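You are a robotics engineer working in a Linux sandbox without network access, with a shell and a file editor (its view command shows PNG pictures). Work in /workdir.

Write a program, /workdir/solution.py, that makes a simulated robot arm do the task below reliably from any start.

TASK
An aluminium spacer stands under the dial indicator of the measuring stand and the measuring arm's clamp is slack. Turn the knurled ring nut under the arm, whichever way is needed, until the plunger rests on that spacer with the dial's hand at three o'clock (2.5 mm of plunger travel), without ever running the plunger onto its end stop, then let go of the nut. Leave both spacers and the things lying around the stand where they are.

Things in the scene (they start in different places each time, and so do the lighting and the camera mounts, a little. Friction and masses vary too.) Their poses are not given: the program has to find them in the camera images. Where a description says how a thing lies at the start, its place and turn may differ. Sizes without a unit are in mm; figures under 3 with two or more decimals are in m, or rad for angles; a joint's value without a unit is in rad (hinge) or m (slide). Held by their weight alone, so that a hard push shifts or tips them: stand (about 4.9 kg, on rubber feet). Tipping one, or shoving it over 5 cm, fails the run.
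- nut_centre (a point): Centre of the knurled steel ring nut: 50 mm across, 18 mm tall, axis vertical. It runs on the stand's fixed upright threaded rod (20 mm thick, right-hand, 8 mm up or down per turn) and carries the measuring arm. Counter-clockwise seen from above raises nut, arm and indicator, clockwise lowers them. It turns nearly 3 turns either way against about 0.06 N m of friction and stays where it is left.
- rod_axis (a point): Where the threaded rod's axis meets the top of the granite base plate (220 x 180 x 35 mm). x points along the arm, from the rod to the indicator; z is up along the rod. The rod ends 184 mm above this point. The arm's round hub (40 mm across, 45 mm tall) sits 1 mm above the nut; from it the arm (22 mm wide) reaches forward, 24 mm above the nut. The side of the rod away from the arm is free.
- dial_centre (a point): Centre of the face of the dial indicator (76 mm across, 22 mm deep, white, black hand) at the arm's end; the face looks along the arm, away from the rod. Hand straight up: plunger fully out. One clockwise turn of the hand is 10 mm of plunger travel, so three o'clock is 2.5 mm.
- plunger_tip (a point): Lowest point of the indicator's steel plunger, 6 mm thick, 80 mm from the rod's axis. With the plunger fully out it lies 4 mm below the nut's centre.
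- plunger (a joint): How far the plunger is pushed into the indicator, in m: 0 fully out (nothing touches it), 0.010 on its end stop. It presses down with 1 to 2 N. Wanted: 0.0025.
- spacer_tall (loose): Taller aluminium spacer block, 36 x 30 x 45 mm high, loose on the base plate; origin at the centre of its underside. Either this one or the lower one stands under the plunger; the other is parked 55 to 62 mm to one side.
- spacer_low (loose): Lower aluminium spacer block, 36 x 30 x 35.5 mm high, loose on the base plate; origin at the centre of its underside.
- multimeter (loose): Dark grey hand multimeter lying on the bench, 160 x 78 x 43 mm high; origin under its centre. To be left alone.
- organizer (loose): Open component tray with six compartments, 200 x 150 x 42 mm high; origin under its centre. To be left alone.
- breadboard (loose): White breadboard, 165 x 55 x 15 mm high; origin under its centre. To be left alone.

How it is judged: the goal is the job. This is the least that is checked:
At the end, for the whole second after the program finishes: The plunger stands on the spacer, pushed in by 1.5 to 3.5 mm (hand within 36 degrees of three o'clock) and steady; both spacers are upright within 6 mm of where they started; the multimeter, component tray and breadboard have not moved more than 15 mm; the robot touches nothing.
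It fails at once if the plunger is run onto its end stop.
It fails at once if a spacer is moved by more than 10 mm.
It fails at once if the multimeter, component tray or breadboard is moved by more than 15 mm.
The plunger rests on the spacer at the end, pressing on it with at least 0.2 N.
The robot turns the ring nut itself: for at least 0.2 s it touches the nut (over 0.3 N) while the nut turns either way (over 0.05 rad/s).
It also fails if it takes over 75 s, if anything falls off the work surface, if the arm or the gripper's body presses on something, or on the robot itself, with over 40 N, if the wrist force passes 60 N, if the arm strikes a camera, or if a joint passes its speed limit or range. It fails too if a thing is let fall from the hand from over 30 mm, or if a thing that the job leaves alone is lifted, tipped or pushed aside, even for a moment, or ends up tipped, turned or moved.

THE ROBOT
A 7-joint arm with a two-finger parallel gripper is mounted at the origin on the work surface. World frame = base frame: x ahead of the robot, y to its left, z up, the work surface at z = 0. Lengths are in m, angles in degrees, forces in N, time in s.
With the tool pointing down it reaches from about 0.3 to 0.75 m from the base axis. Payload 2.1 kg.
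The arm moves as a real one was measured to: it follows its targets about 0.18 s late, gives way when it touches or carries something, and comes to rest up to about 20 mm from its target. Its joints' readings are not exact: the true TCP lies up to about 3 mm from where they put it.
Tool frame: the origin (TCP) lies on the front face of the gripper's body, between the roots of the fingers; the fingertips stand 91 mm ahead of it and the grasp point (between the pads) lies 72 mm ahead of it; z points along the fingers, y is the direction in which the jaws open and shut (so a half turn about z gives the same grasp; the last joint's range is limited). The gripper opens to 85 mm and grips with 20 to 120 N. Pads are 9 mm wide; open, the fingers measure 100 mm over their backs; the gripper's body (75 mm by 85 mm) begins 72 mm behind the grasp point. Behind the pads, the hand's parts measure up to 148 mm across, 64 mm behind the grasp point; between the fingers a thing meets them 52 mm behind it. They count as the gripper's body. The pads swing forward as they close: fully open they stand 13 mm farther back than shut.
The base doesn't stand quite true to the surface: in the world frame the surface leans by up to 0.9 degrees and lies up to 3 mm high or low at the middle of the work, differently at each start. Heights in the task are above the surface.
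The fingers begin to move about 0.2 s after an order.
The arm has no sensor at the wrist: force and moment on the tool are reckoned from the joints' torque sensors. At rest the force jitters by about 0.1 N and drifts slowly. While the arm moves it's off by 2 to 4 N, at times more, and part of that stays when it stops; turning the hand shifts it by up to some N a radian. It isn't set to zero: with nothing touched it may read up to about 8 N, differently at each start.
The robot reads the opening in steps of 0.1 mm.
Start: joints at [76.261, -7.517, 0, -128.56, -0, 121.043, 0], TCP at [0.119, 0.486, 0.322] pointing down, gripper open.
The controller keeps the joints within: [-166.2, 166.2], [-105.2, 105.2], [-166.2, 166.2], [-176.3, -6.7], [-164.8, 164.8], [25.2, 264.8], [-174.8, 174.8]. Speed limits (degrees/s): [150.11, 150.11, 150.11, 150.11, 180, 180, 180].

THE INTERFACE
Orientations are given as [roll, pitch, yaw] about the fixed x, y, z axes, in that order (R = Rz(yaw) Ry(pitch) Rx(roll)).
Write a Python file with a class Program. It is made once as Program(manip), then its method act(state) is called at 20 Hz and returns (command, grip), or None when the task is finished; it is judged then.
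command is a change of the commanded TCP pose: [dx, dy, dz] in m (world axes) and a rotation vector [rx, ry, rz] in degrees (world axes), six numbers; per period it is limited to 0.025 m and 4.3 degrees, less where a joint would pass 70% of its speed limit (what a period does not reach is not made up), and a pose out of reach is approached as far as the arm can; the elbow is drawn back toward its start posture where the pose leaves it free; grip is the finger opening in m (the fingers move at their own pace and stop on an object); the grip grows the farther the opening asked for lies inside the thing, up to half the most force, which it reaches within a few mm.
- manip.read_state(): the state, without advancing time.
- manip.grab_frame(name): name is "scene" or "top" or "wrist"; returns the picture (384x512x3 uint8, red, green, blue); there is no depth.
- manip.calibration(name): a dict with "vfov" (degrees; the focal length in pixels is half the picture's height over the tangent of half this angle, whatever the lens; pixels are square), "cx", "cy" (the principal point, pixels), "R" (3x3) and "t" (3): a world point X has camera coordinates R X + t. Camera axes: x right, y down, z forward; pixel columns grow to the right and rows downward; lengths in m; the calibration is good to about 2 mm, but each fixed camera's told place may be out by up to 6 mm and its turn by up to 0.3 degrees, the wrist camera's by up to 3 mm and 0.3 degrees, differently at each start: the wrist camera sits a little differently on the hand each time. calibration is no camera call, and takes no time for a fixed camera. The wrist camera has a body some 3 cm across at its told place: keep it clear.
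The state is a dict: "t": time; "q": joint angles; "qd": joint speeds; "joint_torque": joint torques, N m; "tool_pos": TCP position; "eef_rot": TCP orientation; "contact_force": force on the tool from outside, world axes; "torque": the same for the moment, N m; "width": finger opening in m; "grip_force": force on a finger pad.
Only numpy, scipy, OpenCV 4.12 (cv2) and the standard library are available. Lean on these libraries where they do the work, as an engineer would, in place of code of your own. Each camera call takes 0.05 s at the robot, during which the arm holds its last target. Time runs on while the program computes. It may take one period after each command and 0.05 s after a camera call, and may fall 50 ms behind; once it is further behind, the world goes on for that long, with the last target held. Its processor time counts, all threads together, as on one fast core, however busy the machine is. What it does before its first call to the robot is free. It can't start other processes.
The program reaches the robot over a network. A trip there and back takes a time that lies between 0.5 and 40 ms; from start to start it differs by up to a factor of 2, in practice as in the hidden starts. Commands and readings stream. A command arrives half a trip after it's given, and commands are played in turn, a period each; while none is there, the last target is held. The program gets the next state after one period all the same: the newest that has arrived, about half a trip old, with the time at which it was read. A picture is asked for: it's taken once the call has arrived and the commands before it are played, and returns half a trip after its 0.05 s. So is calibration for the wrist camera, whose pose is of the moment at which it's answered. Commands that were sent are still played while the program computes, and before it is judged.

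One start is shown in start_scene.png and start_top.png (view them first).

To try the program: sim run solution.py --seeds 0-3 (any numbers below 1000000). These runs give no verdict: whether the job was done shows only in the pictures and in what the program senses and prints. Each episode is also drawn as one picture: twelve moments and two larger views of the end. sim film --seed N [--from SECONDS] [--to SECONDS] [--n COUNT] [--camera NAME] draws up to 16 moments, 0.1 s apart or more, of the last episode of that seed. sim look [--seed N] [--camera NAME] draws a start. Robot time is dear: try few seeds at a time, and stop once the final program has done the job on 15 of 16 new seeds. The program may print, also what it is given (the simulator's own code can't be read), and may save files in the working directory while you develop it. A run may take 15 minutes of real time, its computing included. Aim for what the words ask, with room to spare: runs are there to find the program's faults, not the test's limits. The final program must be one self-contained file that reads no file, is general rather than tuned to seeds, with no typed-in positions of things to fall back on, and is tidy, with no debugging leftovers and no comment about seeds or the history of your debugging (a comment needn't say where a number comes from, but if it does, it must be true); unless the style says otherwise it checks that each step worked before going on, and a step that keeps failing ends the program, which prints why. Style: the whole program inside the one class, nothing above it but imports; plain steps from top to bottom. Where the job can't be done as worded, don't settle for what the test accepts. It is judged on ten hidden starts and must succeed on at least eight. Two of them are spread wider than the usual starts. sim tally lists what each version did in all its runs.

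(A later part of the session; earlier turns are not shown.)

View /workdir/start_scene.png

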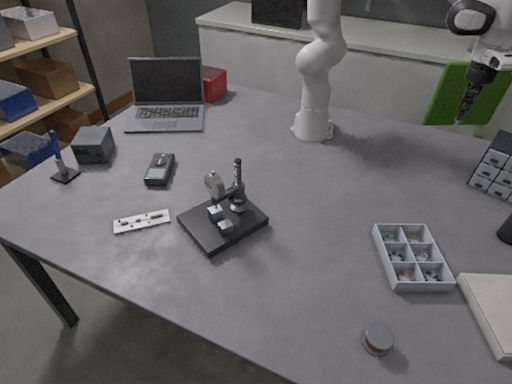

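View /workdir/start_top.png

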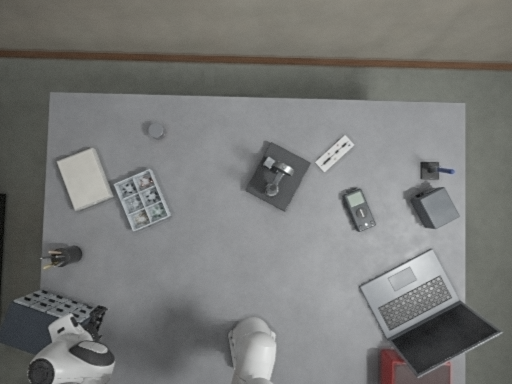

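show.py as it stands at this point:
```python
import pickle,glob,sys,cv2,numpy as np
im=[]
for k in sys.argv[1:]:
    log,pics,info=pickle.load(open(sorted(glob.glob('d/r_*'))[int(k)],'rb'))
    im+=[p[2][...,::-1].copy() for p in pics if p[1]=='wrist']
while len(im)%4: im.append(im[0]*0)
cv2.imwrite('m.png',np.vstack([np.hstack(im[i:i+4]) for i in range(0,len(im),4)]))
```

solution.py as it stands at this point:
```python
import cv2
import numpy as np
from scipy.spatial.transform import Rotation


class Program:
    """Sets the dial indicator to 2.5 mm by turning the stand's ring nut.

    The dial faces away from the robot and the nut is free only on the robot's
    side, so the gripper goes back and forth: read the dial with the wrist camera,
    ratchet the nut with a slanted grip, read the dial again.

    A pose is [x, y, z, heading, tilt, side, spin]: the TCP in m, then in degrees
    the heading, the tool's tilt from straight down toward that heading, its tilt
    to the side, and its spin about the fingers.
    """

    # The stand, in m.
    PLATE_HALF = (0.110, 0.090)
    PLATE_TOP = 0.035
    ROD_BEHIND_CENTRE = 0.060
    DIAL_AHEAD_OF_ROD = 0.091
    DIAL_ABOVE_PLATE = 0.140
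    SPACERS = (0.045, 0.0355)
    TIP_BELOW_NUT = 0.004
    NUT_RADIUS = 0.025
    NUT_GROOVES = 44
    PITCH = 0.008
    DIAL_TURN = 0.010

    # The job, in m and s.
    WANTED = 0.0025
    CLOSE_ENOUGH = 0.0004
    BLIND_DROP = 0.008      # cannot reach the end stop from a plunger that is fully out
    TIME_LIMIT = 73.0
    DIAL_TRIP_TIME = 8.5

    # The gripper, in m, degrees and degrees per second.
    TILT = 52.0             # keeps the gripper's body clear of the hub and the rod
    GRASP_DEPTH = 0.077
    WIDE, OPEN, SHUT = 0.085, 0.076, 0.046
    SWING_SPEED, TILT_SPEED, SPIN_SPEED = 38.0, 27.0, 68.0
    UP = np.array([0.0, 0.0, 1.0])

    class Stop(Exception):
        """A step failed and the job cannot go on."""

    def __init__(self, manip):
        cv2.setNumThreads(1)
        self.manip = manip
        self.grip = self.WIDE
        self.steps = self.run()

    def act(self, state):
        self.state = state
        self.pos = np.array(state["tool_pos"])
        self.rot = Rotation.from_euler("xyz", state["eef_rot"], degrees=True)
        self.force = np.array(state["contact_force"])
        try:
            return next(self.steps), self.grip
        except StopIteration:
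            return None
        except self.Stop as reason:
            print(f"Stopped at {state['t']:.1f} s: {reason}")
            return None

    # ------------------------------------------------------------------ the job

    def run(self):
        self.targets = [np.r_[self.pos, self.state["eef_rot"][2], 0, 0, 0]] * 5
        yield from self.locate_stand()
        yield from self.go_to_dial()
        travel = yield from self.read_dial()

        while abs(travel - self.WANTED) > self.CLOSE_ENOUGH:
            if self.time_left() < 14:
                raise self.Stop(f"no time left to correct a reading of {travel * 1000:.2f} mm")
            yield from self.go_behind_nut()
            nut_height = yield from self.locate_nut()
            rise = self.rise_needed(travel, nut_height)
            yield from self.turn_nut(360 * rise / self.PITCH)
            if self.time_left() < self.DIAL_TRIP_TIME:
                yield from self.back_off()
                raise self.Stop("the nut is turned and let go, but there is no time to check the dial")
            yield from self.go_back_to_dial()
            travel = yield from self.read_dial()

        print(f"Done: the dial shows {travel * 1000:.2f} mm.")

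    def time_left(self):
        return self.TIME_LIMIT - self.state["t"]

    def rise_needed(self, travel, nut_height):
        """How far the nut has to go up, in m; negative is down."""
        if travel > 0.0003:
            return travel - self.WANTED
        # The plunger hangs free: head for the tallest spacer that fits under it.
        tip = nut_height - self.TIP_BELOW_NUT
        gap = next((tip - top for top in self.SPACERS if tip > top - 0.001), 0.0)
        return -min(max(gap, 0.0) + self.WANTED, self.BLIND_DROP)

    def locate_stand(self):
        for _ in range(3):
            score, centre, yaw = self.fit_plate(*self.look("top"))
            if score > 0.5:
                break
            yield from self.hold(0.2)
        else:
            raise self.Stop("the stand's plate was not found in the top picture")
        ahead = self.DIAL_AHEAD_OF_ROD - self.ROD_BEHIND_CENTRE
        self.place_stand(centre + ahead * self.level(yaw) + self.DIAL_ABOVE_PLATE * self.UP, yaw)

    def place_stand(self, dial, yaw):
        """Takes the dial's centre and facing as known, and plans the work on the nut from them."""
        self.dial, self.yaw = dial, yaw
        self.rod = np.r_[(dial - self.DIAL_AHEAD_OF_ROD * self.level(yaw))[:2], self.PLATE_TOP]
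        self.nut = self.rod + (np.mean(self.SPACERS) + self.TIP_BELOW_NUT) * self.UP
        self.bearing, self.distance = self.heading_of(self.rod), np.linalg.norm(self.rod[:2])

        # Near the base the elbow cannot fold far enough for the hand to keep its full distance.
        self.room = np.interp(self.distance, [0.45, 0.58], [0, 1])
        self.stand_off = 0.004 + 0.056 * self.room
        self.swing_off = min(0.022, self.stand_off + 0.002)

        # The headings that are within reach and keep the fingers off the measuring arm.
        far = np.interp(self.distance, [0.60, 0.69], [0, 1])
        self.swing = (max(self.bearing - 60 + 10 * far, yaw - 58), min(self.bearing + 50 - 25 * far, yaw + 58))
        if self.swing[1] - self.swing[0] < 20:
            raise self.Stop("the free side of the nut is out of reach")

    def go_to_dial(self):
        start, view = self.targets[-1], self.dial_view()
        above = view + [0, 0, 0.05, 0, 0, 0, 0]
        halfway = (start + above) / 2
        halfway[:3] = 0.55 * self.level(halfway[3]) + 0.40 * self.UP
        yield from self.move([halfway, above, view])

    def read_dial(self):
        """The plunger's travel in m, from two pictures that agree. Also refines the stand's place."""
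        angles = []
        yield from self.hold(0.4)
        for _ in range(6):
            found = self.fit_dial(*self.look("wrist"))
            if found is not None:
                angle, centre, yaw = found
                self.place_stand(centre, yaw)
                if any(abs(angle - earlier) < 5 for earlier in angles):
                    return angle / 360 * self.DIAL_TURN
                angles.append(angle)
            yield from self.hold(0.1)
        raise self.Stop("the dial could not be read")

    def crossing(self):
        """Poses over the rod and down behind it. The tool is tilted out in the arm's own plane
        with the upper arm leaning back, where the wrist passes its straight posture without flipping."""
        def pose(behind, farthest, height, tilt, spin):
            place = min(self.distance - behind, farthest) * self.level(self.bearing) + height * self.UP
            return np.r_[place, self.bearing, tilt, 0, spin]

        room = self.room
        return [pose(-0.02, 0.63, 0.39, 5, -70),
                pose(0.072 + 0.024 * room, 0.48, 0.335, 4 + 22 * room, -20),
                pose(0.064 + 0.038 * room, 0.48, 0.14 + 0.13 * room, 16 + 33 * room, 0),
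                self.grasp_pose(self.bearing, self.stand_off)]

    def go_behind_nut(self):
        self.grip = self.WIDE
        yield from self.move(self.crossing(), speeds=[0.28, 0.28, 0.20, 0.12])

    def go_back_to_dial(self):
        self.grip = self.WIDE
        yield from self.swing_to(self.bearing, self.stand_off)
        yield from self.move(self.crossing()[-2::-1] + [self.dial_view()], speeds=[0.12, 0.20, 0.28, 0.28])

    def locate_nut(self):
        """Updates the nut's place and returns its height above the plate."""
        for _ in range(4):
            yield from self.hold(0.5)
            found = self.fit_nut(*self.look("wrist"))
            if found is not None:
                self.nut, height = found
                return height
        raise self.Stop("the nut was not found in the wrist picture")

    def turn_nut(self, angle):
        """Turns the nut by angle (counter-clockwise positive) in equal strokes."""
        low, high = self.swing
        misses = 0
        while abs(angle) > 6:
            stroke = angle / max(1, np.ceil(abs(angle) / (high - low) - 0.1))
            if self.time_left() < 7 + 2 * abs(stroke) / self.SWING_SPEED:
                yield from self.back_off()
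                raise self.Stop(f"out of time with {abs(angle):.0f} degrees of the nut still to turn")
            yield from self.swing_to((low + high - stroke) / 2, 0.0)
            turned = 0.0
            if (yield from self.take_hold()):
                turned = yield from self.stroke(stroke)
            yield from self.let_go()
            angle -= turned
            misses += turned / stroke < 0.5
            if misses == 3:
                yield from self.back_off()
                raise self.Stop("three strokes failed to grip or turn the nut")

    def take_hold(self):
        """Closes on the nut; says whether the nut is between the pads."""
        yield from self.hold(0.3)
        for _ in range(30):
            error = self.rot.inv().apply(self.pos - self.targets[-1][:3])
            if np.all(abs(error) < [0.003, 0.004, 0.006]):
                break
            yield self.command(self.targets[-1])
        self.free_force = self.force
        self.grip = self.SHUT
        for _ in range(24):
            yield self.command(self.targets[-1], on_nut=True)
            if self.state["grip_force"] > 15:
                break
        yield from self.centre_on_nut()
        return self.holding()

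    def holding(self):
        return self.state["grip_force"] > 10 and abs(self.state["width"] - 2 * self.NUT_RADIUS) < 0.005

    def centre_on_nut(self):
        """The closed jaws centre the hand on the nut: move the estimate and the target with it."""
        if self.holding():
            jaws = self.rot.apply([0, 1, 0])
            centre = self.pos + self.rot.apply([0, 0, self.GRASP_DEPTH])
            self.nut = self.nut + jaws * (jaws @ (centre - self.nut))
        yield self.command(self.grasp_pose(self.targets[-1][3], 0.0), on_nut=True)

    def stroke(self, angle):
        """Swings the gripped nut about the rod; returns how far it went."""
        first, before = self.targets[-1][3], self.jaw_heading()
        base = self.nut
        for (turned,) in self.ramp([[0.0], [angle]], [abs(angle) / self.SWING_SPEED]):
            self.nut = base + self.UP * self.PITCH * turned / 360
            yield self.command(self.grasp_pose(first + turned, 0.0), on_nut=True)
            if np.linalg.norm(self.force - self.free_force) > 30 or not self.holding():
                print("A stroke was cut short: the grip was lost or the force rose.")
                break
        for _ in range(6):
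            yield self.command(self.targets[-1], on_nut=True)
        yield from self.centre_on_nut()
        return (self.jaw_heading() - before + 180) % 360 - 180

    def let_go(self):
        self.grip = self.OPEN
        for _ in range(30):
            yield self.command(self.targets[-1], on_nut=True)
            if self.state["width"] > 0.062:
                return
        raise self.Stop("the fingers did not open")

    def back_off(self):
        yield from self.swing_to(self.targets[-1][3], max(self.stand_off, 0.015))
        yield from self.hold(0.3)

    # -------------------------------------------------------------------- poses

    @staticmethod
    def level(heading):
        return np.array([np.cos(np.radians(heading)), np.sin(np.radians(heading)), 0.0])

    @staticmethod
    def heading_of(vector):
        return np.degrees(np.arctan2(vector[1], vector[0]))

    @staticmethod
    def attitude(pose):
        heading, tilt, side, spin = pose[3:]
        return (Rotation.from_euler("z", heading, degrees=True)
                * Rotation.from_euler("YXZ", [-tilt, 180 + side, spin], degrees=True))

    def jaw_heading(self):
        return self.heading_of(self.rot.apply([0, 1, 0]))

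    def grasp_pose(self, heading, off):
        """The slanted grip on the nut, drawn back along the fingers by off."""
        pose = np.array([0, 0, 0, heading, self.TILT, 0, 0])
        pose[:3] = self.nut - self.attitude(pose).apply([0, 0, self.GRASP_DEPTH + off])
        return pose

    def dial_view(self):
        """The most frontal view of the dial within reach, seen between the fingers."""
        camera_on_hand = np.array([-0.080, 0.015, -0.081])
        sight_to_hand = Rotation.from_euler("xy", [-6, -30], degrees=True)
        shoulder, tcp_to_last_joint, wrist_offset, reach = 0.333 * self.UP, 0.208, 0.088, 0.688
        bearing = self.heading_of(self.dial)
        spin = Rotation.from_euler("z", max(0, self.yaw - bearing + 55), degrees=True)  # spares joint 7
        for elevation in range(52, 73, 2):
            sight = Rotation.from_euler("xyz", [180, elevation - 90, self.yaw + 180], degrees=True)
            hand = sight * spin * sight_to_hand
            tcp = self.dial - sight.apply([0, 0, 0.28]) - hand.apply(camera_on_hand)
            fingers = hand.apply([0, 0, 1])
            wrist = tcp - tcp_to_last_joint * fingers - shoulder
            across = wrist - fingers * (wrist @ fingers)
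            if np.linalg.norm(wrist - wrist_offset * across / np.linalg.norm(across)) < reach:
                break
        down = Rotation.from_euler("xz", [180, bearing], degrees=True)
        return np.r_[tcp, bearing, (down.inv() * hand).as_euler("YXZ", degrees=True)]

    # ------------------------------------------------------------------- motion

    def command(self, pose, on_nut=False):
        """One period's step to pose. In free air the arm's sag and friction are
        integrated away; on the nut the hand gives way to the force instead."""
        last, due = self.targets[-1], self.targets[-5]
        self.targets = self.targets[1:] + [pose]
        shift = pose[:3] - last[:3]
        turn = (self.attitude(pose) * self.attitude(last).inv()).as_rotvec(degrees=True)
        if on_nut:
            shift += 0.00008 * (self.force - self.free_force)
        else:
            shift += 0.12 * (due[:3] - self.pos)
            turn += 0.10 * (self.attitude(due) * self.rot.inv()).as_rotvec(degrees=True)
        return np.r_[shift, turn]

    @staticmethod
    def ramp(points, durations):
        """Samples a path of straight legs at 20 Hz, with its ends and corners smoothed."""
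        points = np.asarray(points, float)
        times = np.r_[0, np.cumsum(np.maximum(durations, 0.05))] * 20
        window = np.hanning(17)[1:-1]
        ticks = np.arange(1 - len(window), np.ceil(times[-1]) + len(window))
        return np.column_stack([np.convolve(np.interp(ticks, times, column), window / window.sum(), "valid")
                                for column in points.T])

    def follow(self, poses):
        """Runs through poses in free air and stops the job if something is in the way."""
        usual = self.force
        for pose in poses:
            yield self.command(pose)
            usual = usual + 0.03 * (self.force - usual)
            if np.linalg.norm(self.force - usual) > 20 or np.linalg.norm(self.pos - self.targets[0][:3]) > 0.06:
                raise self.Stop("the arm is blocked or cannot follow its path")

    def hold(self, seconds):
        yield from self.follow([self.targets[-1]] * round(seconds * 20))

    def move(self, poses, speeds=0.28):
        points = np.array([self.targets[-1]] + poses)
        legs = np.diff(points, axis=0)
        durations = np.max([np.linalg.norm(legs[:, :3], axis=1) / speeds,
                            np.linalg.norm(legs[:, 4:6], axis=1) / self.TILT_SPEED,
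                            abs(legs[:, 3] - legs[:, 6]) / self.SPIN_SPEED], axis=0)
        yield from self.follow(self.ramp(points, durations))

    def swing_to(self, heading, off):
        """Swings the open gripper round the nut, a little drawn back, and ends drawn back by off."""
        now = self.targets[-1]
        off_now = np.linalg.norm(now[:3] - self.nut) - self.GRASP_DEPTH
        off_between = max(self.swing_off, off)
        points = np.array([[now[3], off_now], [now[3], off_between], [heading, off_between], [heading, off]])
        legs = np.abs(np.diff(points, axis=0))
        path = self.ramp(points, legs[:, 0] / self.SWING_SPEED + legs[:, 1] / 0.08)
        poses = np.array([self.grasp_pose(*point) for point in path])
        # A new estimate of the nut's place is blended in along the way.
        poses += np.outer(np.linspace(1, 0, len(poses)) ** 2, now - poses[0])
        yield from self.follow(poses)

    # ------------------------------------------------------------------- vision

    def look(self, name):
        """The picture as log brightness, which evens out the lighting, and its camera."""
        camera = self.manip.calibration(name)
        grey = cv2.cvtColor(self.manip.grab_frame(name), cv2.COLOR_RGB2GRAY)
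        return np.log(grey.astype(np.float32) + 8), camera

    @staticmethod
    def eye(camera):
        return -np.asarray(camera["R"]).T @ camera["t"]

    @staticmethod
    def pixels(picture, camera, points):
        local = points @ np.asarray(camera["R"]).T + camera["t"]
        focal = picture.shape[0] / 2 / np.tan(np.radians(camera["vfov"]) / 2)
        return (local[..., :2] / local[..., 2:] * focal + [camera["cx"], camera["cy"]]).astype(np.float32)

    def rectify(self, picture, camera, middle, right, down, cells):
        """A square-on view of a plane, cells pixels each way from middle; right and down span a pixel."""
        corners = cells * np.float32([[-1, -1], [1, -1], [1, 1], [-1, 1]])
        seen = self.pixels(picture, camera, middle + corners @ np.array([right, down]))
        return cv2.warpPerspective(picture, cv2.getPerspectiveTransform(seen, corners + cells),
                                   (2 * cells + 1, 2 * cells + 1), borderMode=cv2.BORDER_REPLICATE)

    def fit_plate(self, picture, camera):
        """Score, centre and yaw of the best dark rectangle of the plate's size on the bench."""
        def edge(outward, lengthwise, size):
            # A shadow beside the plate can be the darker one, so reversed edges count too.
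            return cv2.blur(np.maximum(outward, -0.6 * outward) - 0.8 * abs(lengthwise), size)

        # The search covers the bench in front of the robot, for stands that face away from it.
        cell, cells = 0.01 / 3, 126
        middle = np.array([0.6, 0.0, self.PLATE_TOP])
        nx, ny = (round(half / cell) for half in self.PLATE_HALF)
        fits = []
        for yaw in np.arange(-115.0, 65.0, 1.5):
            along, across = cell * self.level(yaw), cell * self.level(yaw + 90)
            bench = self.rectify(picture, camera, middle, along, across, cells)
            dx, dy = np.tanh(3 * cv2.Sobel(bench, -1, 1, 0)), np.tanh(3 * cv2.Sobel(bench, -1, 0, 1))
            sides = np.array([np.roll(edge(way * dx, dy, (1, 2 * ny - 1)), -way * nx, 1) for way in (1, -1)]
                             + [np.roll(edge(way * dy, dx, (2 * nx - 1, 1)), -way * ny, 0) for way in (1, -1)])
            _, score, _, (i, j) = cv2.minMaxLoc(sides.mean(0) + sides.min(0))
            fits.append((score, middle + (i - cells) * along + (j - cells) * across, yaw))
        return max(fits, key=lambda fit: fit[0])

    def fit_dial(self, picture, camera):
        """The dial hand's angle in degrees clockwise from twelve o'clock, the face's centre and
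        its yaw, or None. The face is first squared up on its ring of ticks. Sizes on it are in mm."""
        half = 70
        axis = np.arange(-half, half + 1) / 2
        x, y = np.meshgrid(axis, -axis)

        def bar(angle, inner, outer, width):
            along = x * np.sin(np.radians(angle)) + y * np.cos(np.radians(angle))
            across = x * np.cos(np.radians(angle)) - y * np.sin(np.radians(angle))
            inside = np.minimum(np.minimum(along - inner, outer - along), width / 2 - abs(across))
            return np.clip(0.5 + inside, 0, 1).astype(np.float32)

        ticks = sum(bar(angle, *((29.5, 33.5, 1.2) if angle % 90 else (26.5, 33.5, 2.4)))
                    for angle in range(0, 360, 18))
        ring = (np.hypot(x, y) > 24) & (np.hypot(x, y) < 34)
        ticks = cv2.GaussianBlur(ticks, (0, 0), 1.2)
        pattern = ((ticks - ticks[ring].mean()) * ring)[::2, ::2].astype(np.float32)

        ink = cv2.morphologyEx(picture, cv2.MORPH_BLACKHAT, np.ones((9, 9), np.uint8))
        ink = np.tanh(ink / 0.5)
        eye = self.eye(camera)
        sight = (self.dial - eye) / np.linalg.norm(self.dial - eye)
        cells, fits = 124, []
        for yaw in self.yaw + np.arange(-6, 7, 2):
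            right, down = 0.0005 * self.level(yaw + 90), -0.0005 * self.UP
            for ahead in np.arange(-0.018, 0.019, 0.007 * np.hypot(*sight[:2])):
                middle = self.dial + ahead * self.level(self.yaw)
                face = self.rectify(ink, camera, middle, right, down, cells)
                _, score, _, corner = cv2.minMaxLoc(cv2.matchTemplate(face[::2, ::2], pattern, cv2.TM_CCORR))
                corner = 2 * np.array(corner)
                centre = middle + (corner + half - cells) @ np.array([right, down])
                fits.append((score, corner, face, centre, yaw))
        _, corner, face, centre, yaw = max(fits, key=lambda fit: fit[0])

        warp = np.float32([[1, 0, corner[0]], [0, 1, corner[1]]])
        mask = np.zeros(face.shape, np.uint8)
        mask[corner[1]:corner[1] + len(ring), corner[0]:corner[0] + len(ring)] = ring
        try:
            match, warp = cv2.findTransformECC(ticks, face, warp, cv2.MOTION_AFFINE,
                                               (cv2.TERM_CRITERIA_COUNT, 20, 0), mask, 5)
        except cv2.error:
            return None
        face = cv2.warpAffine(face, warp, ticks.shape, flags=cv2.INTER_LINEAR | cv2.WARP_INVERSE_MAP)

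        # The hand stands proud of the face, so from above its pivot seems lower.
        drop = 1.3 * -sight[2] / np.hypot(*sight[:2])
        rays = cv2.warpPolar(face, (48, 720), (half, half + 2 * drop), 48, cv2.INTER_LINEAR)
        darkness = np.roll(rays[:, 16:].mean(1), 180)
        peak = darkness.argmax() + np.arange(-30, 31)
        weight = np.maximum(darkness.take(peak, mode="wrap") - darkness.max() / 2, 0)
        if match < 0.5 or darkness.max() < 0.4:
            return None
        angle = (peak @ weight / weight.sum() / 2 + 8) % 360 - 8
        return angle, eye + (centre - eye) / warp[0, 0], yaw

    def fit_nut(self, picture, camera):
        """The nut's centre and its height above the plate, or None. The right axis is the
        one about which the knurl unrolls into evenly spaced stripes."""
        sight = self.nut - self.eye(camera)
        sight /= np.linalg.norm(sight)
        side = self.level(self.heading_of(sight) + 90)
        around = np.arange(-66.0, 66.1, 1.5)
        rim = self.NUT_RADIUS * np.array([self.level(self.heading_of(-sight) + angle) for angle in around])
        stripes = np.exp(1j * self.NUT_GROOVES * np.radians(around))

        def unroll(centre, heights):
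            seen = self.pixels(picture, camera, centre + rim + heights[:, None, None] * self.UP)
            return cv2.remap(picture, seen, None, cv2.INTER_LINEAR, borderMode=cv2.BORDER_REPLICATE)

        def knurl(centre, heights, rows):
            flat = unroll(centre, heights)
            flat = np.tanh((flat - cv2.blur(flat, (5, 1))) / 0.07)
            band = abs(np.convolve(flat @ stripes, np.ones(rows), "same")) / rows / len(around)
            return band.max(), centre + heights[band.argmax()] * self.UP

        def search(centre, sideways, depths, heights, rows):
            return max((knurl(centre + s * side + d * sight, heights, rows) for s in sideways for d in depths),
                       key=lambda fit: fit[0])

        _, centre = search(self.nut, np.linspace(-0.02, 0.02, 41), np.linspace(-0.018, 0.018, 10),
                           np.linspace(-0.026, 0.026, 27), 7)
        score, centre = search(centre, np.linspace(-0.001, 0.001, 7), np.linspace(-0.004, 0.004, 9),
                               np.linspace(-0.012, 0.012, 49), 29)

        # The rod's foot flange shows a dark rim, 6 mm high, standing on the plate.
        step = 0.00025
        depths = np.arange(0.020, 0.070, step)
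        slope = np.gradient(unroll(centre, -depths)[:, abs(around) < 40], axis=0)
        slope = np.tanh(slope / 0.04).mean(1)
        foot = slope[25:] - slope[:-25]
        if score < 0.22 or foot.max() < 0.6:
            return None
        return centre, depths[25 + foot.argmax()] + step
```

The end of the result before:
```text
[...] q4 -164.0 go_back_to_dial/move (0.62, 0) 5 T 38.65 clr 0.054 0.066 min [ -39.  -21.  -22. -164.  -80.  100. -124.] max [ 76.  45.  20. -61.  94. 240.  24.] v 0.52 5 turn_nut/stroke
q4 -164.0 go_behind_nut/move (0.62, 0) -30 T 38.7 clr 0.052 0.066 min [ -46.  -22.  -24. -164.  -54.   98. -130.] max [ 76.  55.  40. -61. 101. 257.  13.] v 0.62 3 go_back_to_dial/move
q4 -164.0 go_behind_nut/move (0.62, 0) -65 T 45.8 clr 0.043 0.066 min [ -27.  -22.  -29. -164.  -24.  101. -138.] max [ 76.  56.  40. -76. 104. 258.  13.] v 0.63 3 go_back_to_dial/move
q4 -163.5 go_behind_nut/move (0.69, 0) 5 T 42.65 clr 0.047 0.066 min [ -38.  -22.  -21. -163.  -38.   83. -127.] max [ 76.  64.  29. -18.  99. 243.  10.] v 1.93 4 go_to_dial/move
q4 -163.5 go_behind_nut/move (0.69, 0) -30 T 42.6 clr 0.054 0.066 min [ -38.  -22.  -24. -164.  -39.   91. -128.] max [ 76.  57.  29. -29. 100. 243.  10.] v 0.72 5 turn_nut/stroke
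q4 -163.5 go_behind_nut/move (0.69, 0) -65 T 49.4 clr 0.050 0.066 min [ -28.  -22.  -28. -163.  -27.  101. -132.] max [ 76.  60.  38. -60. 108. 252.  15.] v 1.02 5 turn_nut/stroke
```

```bash
cd /workdir; export OMP_NUM_THREADS=1 OPENBLAS_NUM_THREADS=1; python3 - <<'E'
s=open('solution.py').read()
def rep(a,b):
    global s
    assert a in s,a
    s=s.replace(a,b)
rep("wrist_offset, reach = 0.333 * self.UP, 0.208, 0.088, 0.688","wrist_offset = 0.333 * self.UP, 0.208, 0.088")
rep("range(52, 73, 2)","range(52, 79)")
rep("            if np.linalg.norm(wrist - wrist_offset","            reach = np.interp(elevation, [64, 72], [0.688, 0.703])  # stretch more before the view gets flat\n            if np.linalg.norm(wrist - wrist_offset")
open('solution.py','w').write(s)
open('dbg2.py','w').write(s.replace("range(52, 79)","range(77, 79)")+open('wrap.txt').read())
E
python3 mc.py solution .45,.49,.55,.61,.67,.69 24; cat solution.py wrap.txt > dbg.py; sim run dbg.py --seeds 1002; sim run dbg2.py --seeds 6; python3 show.py -1 -2
```

View /workdir/m.png

```text
0.45 ok 24/24 err [20. 20. 20. 21.] q2@pole -7 q5@pole 11 q3 35 q4 -175.8 T 36.2
0.49 ok 24/24 err [19. 20. 20. 20.] q2@pole -12 q5@pole 10 q3 33 q4 -174.2 T 35.7
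0.55 ok 24/24 err [19. 20. 20. 20.] q2@pole -16 q5@pole 17 q3 36 q4 -169.2 T 35.7
0.61 ok 24/24 err [19. 19. 19. 22.] q2@pole -17 q5@pole 21 q3 41 q4 -164.5 T 37.2
0.67 ok 24/24 err [18. 18. 19. 19.] q2@pole -17 q5@pole 24 q3 47 q4 -162.9 T 39.0
0.69 ok 24/24 err [18. 19. 19. 20.] q2@pole -17 q5@pole 24 q3 37 q4 -162.8 T 40.6
seed 1002: ran (40.93 s, 1.51 s of it while the program computed)
  peaks (forces smoothed over 0.04 s; joint_speed as a share of its limit): {'wrist_N': 13.97, 'joint_speed': 0.54}
  printed:
    plate 0.84 r 0.627 beta -7 rel -34
    5.0 hand (np.float64(232.6), -45.5)
    5.5 hand (np.float64(232.3), -45.5)
    10.6 travel 6.45 h 43.00 rise 3.95 [-1.9  0.4 43.8]
    17.4 stroke 59 did 58.8 F 17 w 47.0 [ 1.2 -0.4  2. ] [ 0.2 -1.6 45.2]
    24.7 stroke 60 did 59.1 F 16 w 47.0 [-0.9  1.5  3.1] [ 1.5 -1.7 46.5]
    32.0 stroke 60 did 59.6 F 17 w 47.0 [-0.7  1.6  2.8] [ 1.9 -1.7 47.8]
    38.7 hand (np.float64(87.2), -45.5)
    39.2 hand (np.float64(87.3), -45.5)
    Done: the dial shows 2.43 mm.
    qmin [ -24.3  -23.5  -25.  -165.   -21.4   95.  -130.9] qmax [ 76.  48.   9. -53. 102. 231.   5.] err 19 turn_nut/swing_to
seed 1002 drawn, picture: /workdir/pics/film_32_1002.png
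1 run
seed 6: ran (43.35 s, 2.54 s of it while the program computed)
  peaks (forces smoothed over 0.04 s; joint_speed as a share of its limit): {'wrist_N': 13.02, 'joint_speed': 0.6}
  printed:
    plate 1.49 r 0.609 beta 4 rel -1
    4.3 hand (np.float64(280.9), 1.5)
    5.0 hand (np.float64(281.6), 1.5)
    10.4 travel 7.82 h 41.75 rise 5.32 [ 0.6  2.8 44. ]
    17.4 stroke 80 did 77.5 F 12 w 47.0 [ 0.6  0.3 -5.1] [ 4.   0.7 45.7]
    25.3 stroke 81 did 79.9 F 17 w 47.1 [ 1.8 -0.3 -2.6] [ 4.7  1.1 47.5]
    33.2 stroke 82 did 81.0 F 16 w 47.2 [ 2.8 -1.3 -4.3] [ 4.9  1.1 49.3]
    40.6 hand (np.float64(84.1), 1.5)
    41.4 hand (np.float64(84.2), 1.5)
    Done: the dial shows 2.34 mm.
    qmin [ -42.5  -23.5  -21.1 -165.   -81.7  115.4 -118.5] qmax [ 76.  45.  20. -82.  97. 230.  20.] err 18 turn_nut/swing_to
seed 6 drawn, picture: /workdir/pics/film_33_6.png
1 run
```

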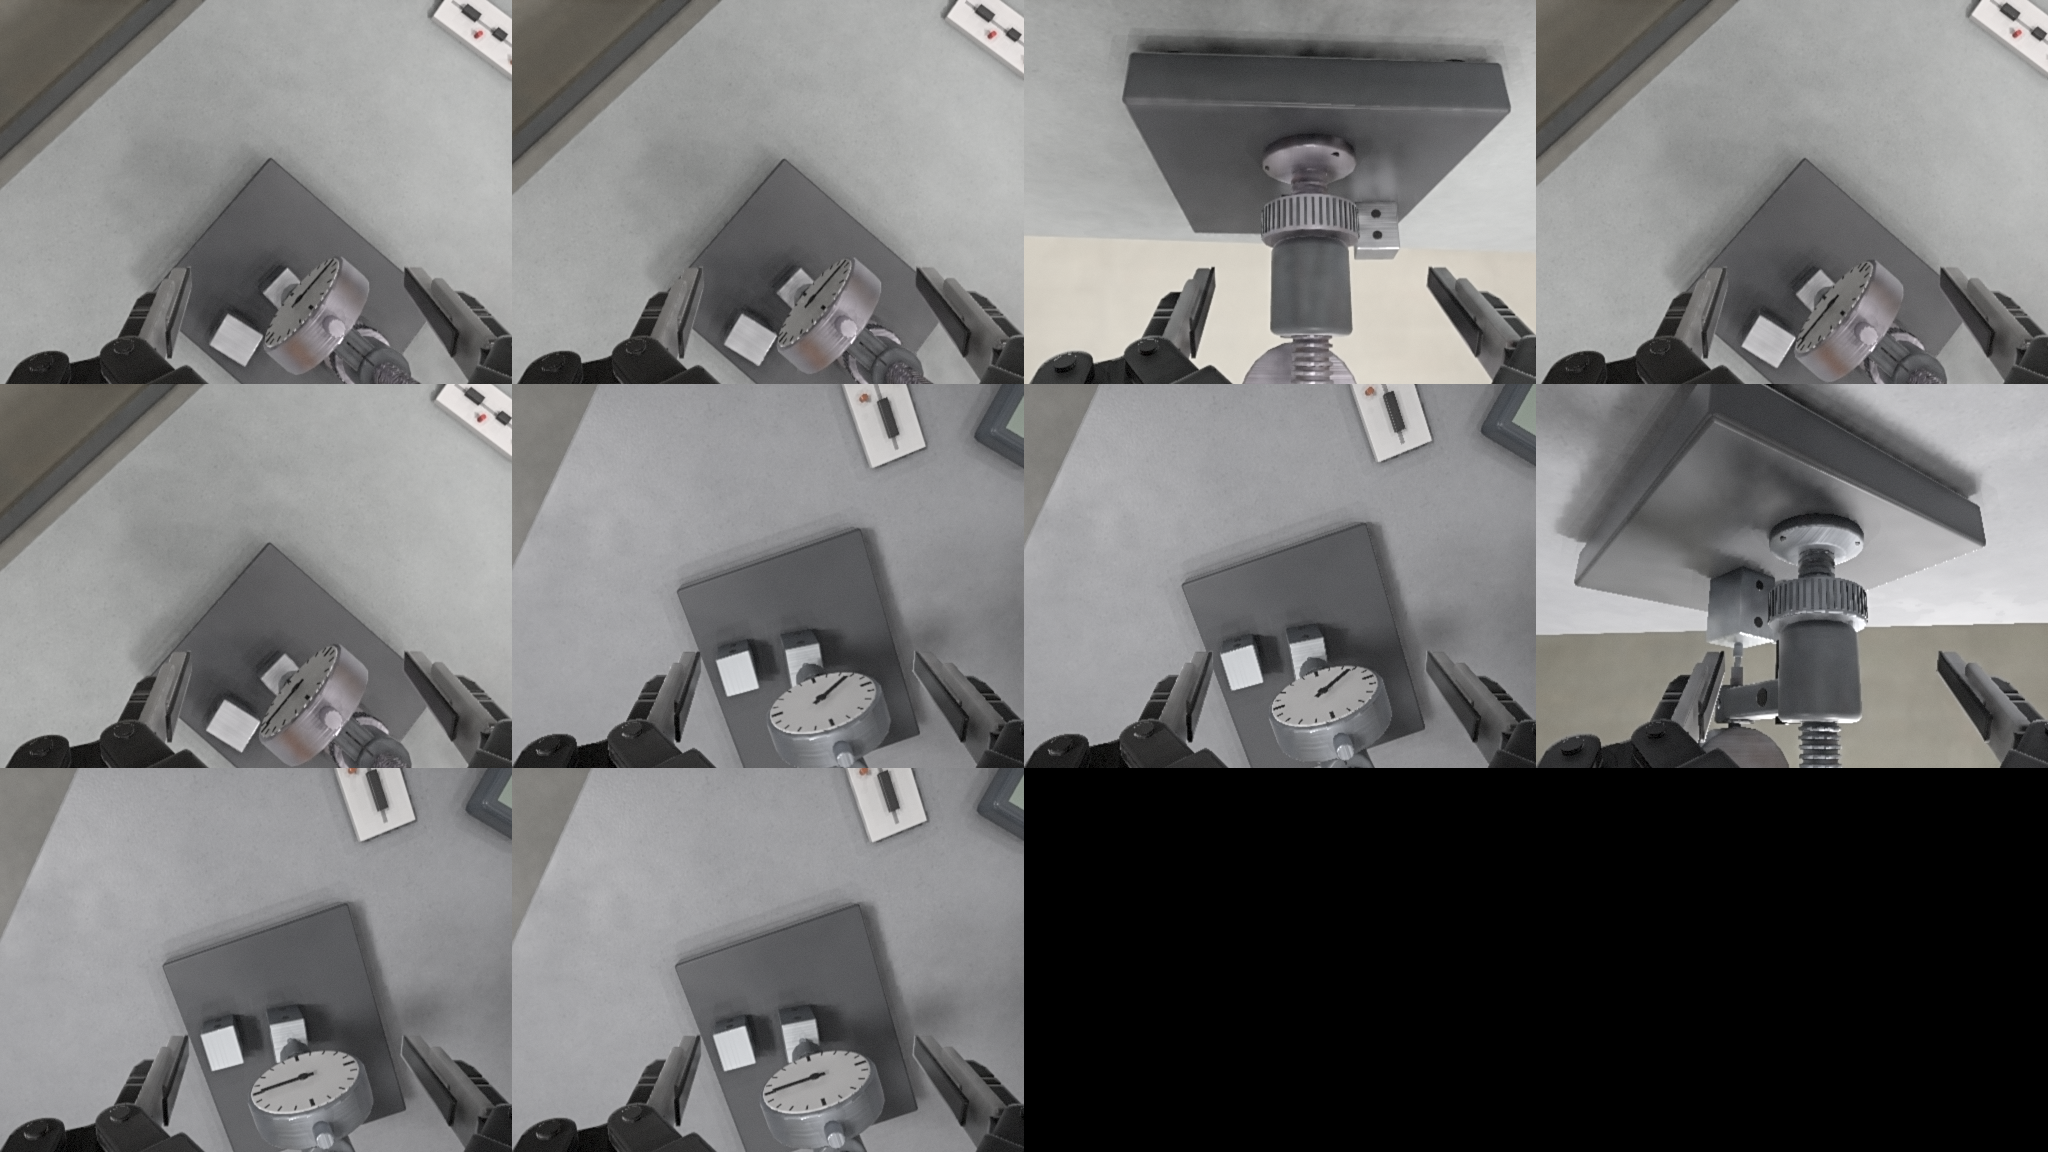

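```bash
cd /workdir; awk 'length>120' solution.py; md5sum solution.py; sim run solution.py --seeds 2000-2003 | grep -v printed;  sim run solution.py --seeds 2004-2007| grep -v printed
```

```text
589709df4cda43d4baa58b2eba8e0d0d  solution.py
seed 2000: ran (41.29 s, 1.44 s of it while the program computed)
  peaks (forces smoothed over 0.04 s; joint_speed as a share of its limit): {'wrist_N': 13.14, 'joint_speed': 0.49}
    Done: the dial shows 2.45 mm.
seed 2001: ran (48.9 s, 1.32 s of it while the program computed)
  peaks (forces smoothed over 0.04 s; joint_speed as a share of its limit): {'wrist_N': 11.05, 'joint_speed': 0.59}
    Done: the dial shows 2.55 mm.
seed 2002: ran (38.68 s, 1.41 s of it while the program computed)
  peaks (forces smoothed over 0.04 s; joint_speed as a share of its limit): {'wrist_N': 10.33, 'joint_speed': 0.53}
    Done: the dial shows 2.13 mm.
seed 2003: ran (32.43 s, 1.26 s of it while the program computed)
  peaks (forces smoothed over 0.04 s; joint_speed as a share of its limit): {'wrist_N': 8.94, 'joint_speed': 0.47}
    Done: the dial shows 2.40 mm.
seed 2000 drawn, picture: /workdir/pics/film_37_2000.png
seed 2001 drawn, picture: /workdir/pics/film_37_2001.png
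seed 2002 drawn, picture: /workdir/pics/film_37_2002.png
seed 2003 drawn, picture: /workdir/pics/film_37_2003.png
4 run
seed 2004: ran (41.95 s, 1.76 s of it while the program computed)
  peaks (forces smoothed over 0.04 s; joint_speed as a share of its limit): {'wrist_N': 12.15, 'joint_speed': 0.53}
    Done: the dial shows 2.48 mm.
seed 2005: ran (41.65 s, 1.53 s of it while the program computed)
  peaks (forces smoothed over 0.04 s; joint_speed as a share of its limit): {'wrist_N': 11.91, 'joint_speed': 0.54}
    Done: the dial shows 2.33 mm.
seed 2006: ran (43.02 s, 1.85 s of it while the program computed)
  peaks (forces smoothed over 0.04 s; joint_speed as a share of its limit): {'wrist_N': 15.7, 'joint_speed': 0.59}
    Done: the dial shows 2.39 mm.
seed 2007: ran (43.27 s, 1.74 s of it while the program computed)
  peaks (forces smoothed over 0.04 s; joint_speed as a share of its limit): {'wrist_N': 16.85, 'joint_speed': 0.59}
    Done: the dial shows 2.41 mm.
seed 2004 drawn, picture: /workdir/pics/film_41_2004.png
seed 2005 drawn, picture: /workdir/pics/film_41_2005.png
seed 2006 drawn, picture: /workdir/pics/film_41_2006.png
seed 2007 drawn, picture: /workdir/pics/film_41_2007.png
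4 run
```

```bash
cd /workdir; sim run solution.py --seeds 2008-2011 | grep -v -e printed -e drawn;  sim run solution.py --seeds 2012-2015| grep -v -e printed -e drawn; python3 -c "
import cv2,glob,numpy as np
F=[glob.glob(f'pics/film_*_{s}.png')[0] for s in range(2000,2016)];I=[cv2.imread(f) for f in F]
W=[i[825:1125,110:560] for i in I]
cv2.imwrite('m.png',np.vstack([np.hstack(W[i:i+4]) for i in range(0,16,4)]))
W=[cv2.addWeighted(i[0:225,0:300],1,i[0:225,0:300],0,0)[50:200,30:290] for i in I];E=[i[450:675,900:1200][50:200,30:290] for i in I]
D=[cv2.resize(np.dstack([cv2.cvtColor(a,6)]*2+[cv2.cvtColor(b,6)]),None,fx=1.7,fy=1.7,interpolation=cv2.INTER_CUBIC) for a,b in zip(W,E)]
cv2.imwrite('m2.png',np.vstack([np.hstack(D[i:i+4]) for i in range(0,16,4)]))"; sim tally
```

View /workdir/m.png

View /workdir/m2.png

```text
seed 2008: ran (49.71 s, 1.71 s of it while the program computed)
  peaks (forces smoothed over 0.04 s; joint_speed as a share of its limit): {'wrist_N': 12.91, 'joint_speed': 0.54}
    Done: the dial shows 2.59 mm.
seed 2009: ran (41.96 s, 1.31 s of it while the program computed)
  peaks (forces smoothed over 0.04 s; joint_speed as a share of its limit): {'wrist_N': 11.48, 'joint_speed': 0.57}
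    Done: the dial shows 2.56 mm.
seed 2010: ran (35.08 s, 1.23 s of it while the program computed)
  peaks (forces smoothed over 0.04 s; joint_speed as a share of its limit): {'wrist_N': 11.72, 'joint_speed': 0.61}
    Done: the dial shows 2.40 mm.
seed 2011: ran (43.47 s, 1.47 s of it while the program computed)
  peaks (forces smoothed over 0.04 s; joint_speed as a share of its limit): {'wrist_N': 14.96, 'joint_speed': 0.54}
    Done: the dial shows 2.44 mm.
4 run
seed 2012: ran (47.58 s, 1.72 s of it while the program computed)
  peaks (forces smoothed over 0.04 s; joint_speed as a share of its limit): {'wrist_N': 15.72, 'joint_speed': 0.57}
    Done: the dial shows 2.64 mm.
seed 2013: ran (39.72 s, 1.35 s of it while the program computed)
  peaks (forces smoothed over 0.04 s; joint_speed as a share of its limit): {'wrist_N': 12.31, 'joint_speed': 0.6}
    Done: the dial shows 2.77 mm.
seed 2014: ran (36.01 s, 1.53 s of it while the program computed)
  peaks (forces smoothed over 0.04 s; joint_speed as a share of its limit): {'wrist_N': 17.07, 'joint_speed': 0.56}
    Done: the dial shows 2.42 mm.
seed 2015: ran (32.5 s, 1.27 s of it while the program computed)
  peaks (forces smoothed over 0.04 s; joint_speed as a share of its limit): {'wrist_N': 11.29, 'joint_speed': 0.6}
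    Done: the dial shows 2.39 mm.
4 run
versions 1-1: 1 runs
version 2, p1.py: 1 runs, on seeds 0; peak wrist force 42 N, highest fall 0 mm, largest shift of a thing to be left alone 1 mm
version 3, p2.py: 3 runs, on seeds 1,4,7; peak wrist force 5 N, highest fall 0 mm, largest shift of a thing to be left alone 0 mm
version 4, dbg.py: 1 runs, on seeds 0; peak wrist force 16 N, highest fall 0 mm, largest shift of a thing to be left alone 0 mm
version 5, dbg.py: 4 runs, on seeds 1-4; peak wrist force 14 N, highest fall 0 mm, largest shift of a thing to be left alone 0 mm
version 6, dbg.py: 4 runs, on seeds 1,5-7; peak wrist force 15 N, highest fall 0 mm, largest shift of a thing to be left alone 0 mm
version 7, dbg.py: 4 runs, on seeds 27-28,36,38; peak wrist force 14 N, highest fall 0 mm, largest shift of a thing to be left alone 0 mm
version 8, dbg.py: 4 runs, on seeds 12,36,65,82; peak wrist force 13 N, highest fall 0 mm, largest shift of a thing to be left alone 1 mm
version 9, solution.py: 8 runs, on seeds 1000-1007; peak wrist force 14 N, highest fall 0 mm, largest shift of a thing to be left alone 0 mm
version 10, dbg.py: 1 runs, on seeds 1002; peak wrist force 1 N, highest fall 0 mm, largest shift of a thing to be left alone 0 mm
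version 11, dbg.py: 1 runs, on seeds 1002; peak wrist force 14 N, highest fall 0 mm, largest shift of a thing to be left alone 0 mm
version 12, dbg2.py: 1 runs, on seeds 6; peak wrist force 13 N, highest fall 0 mm, largest shift of a thing to be left alone 0 mm
version 13, solution.py as it stands: 16 runs, on seeds 2000-2015; peak wrist force 17 N, highest fall 0 mm, largest shift of a thing to be left alone 1 mm
```

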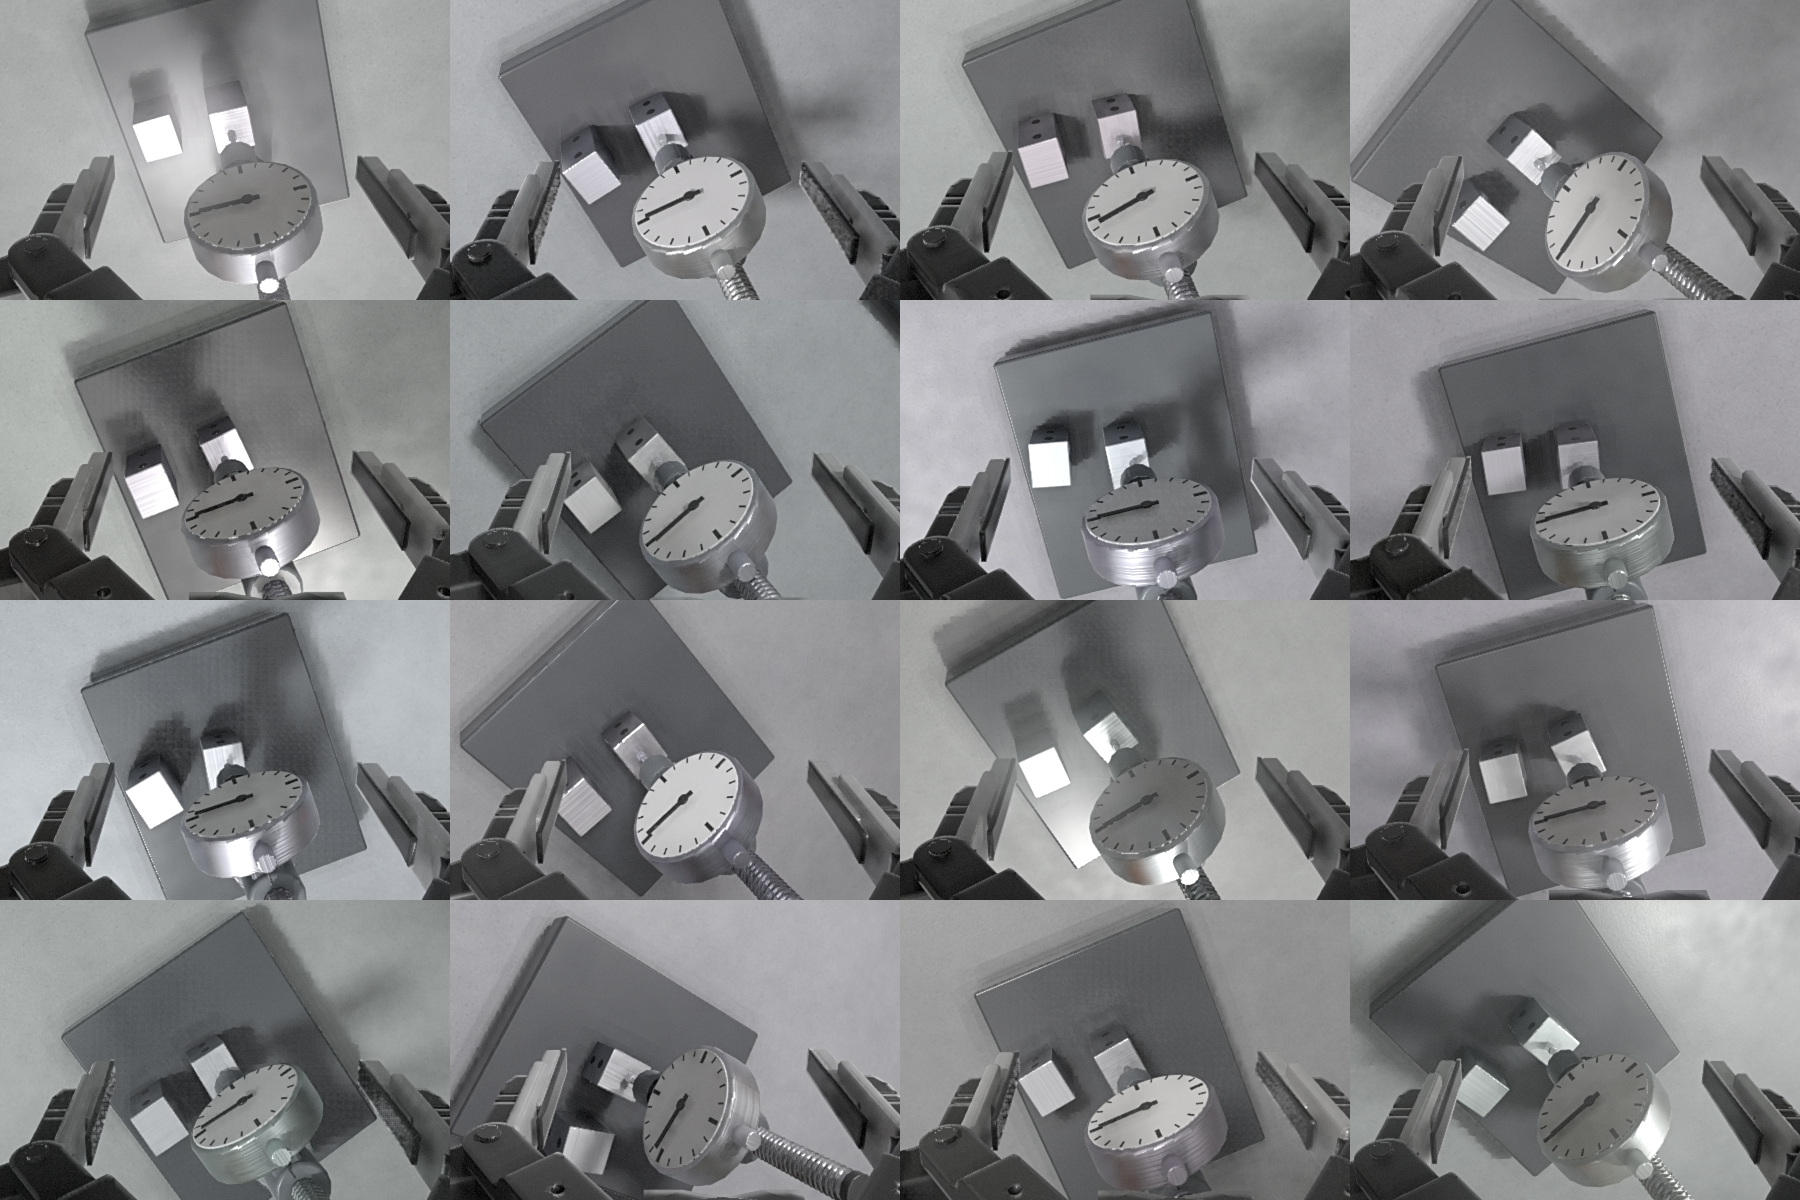

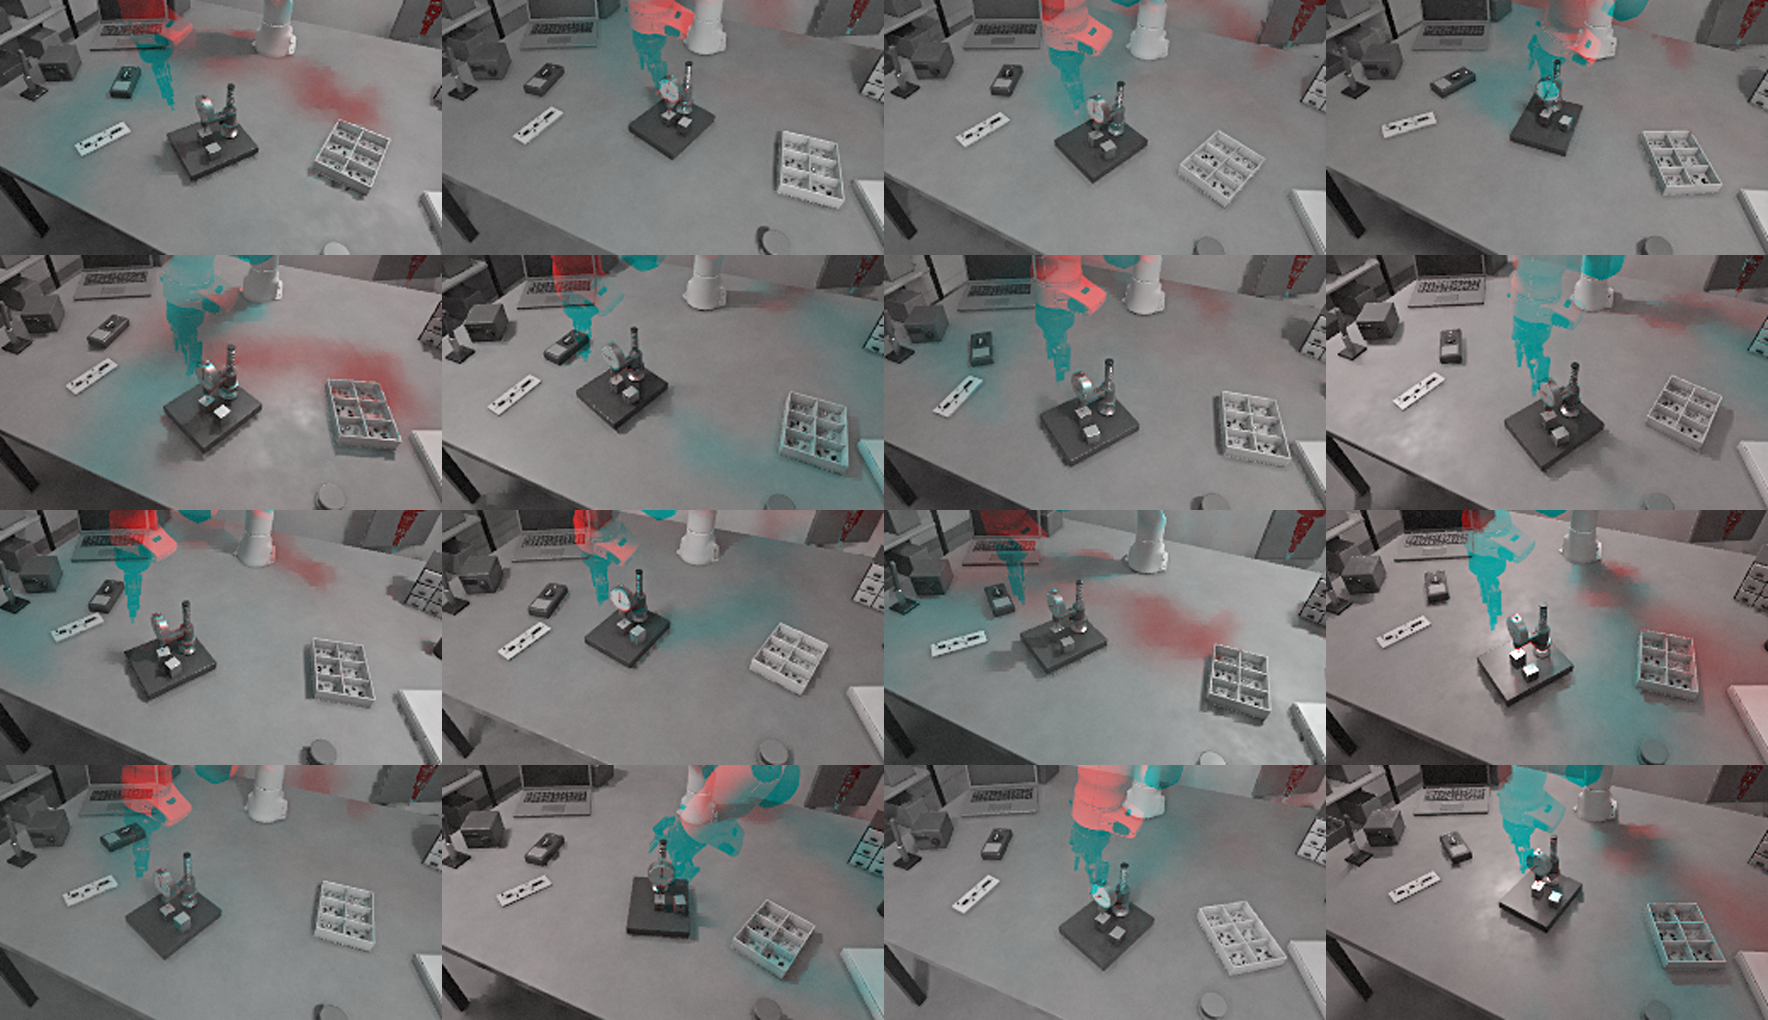

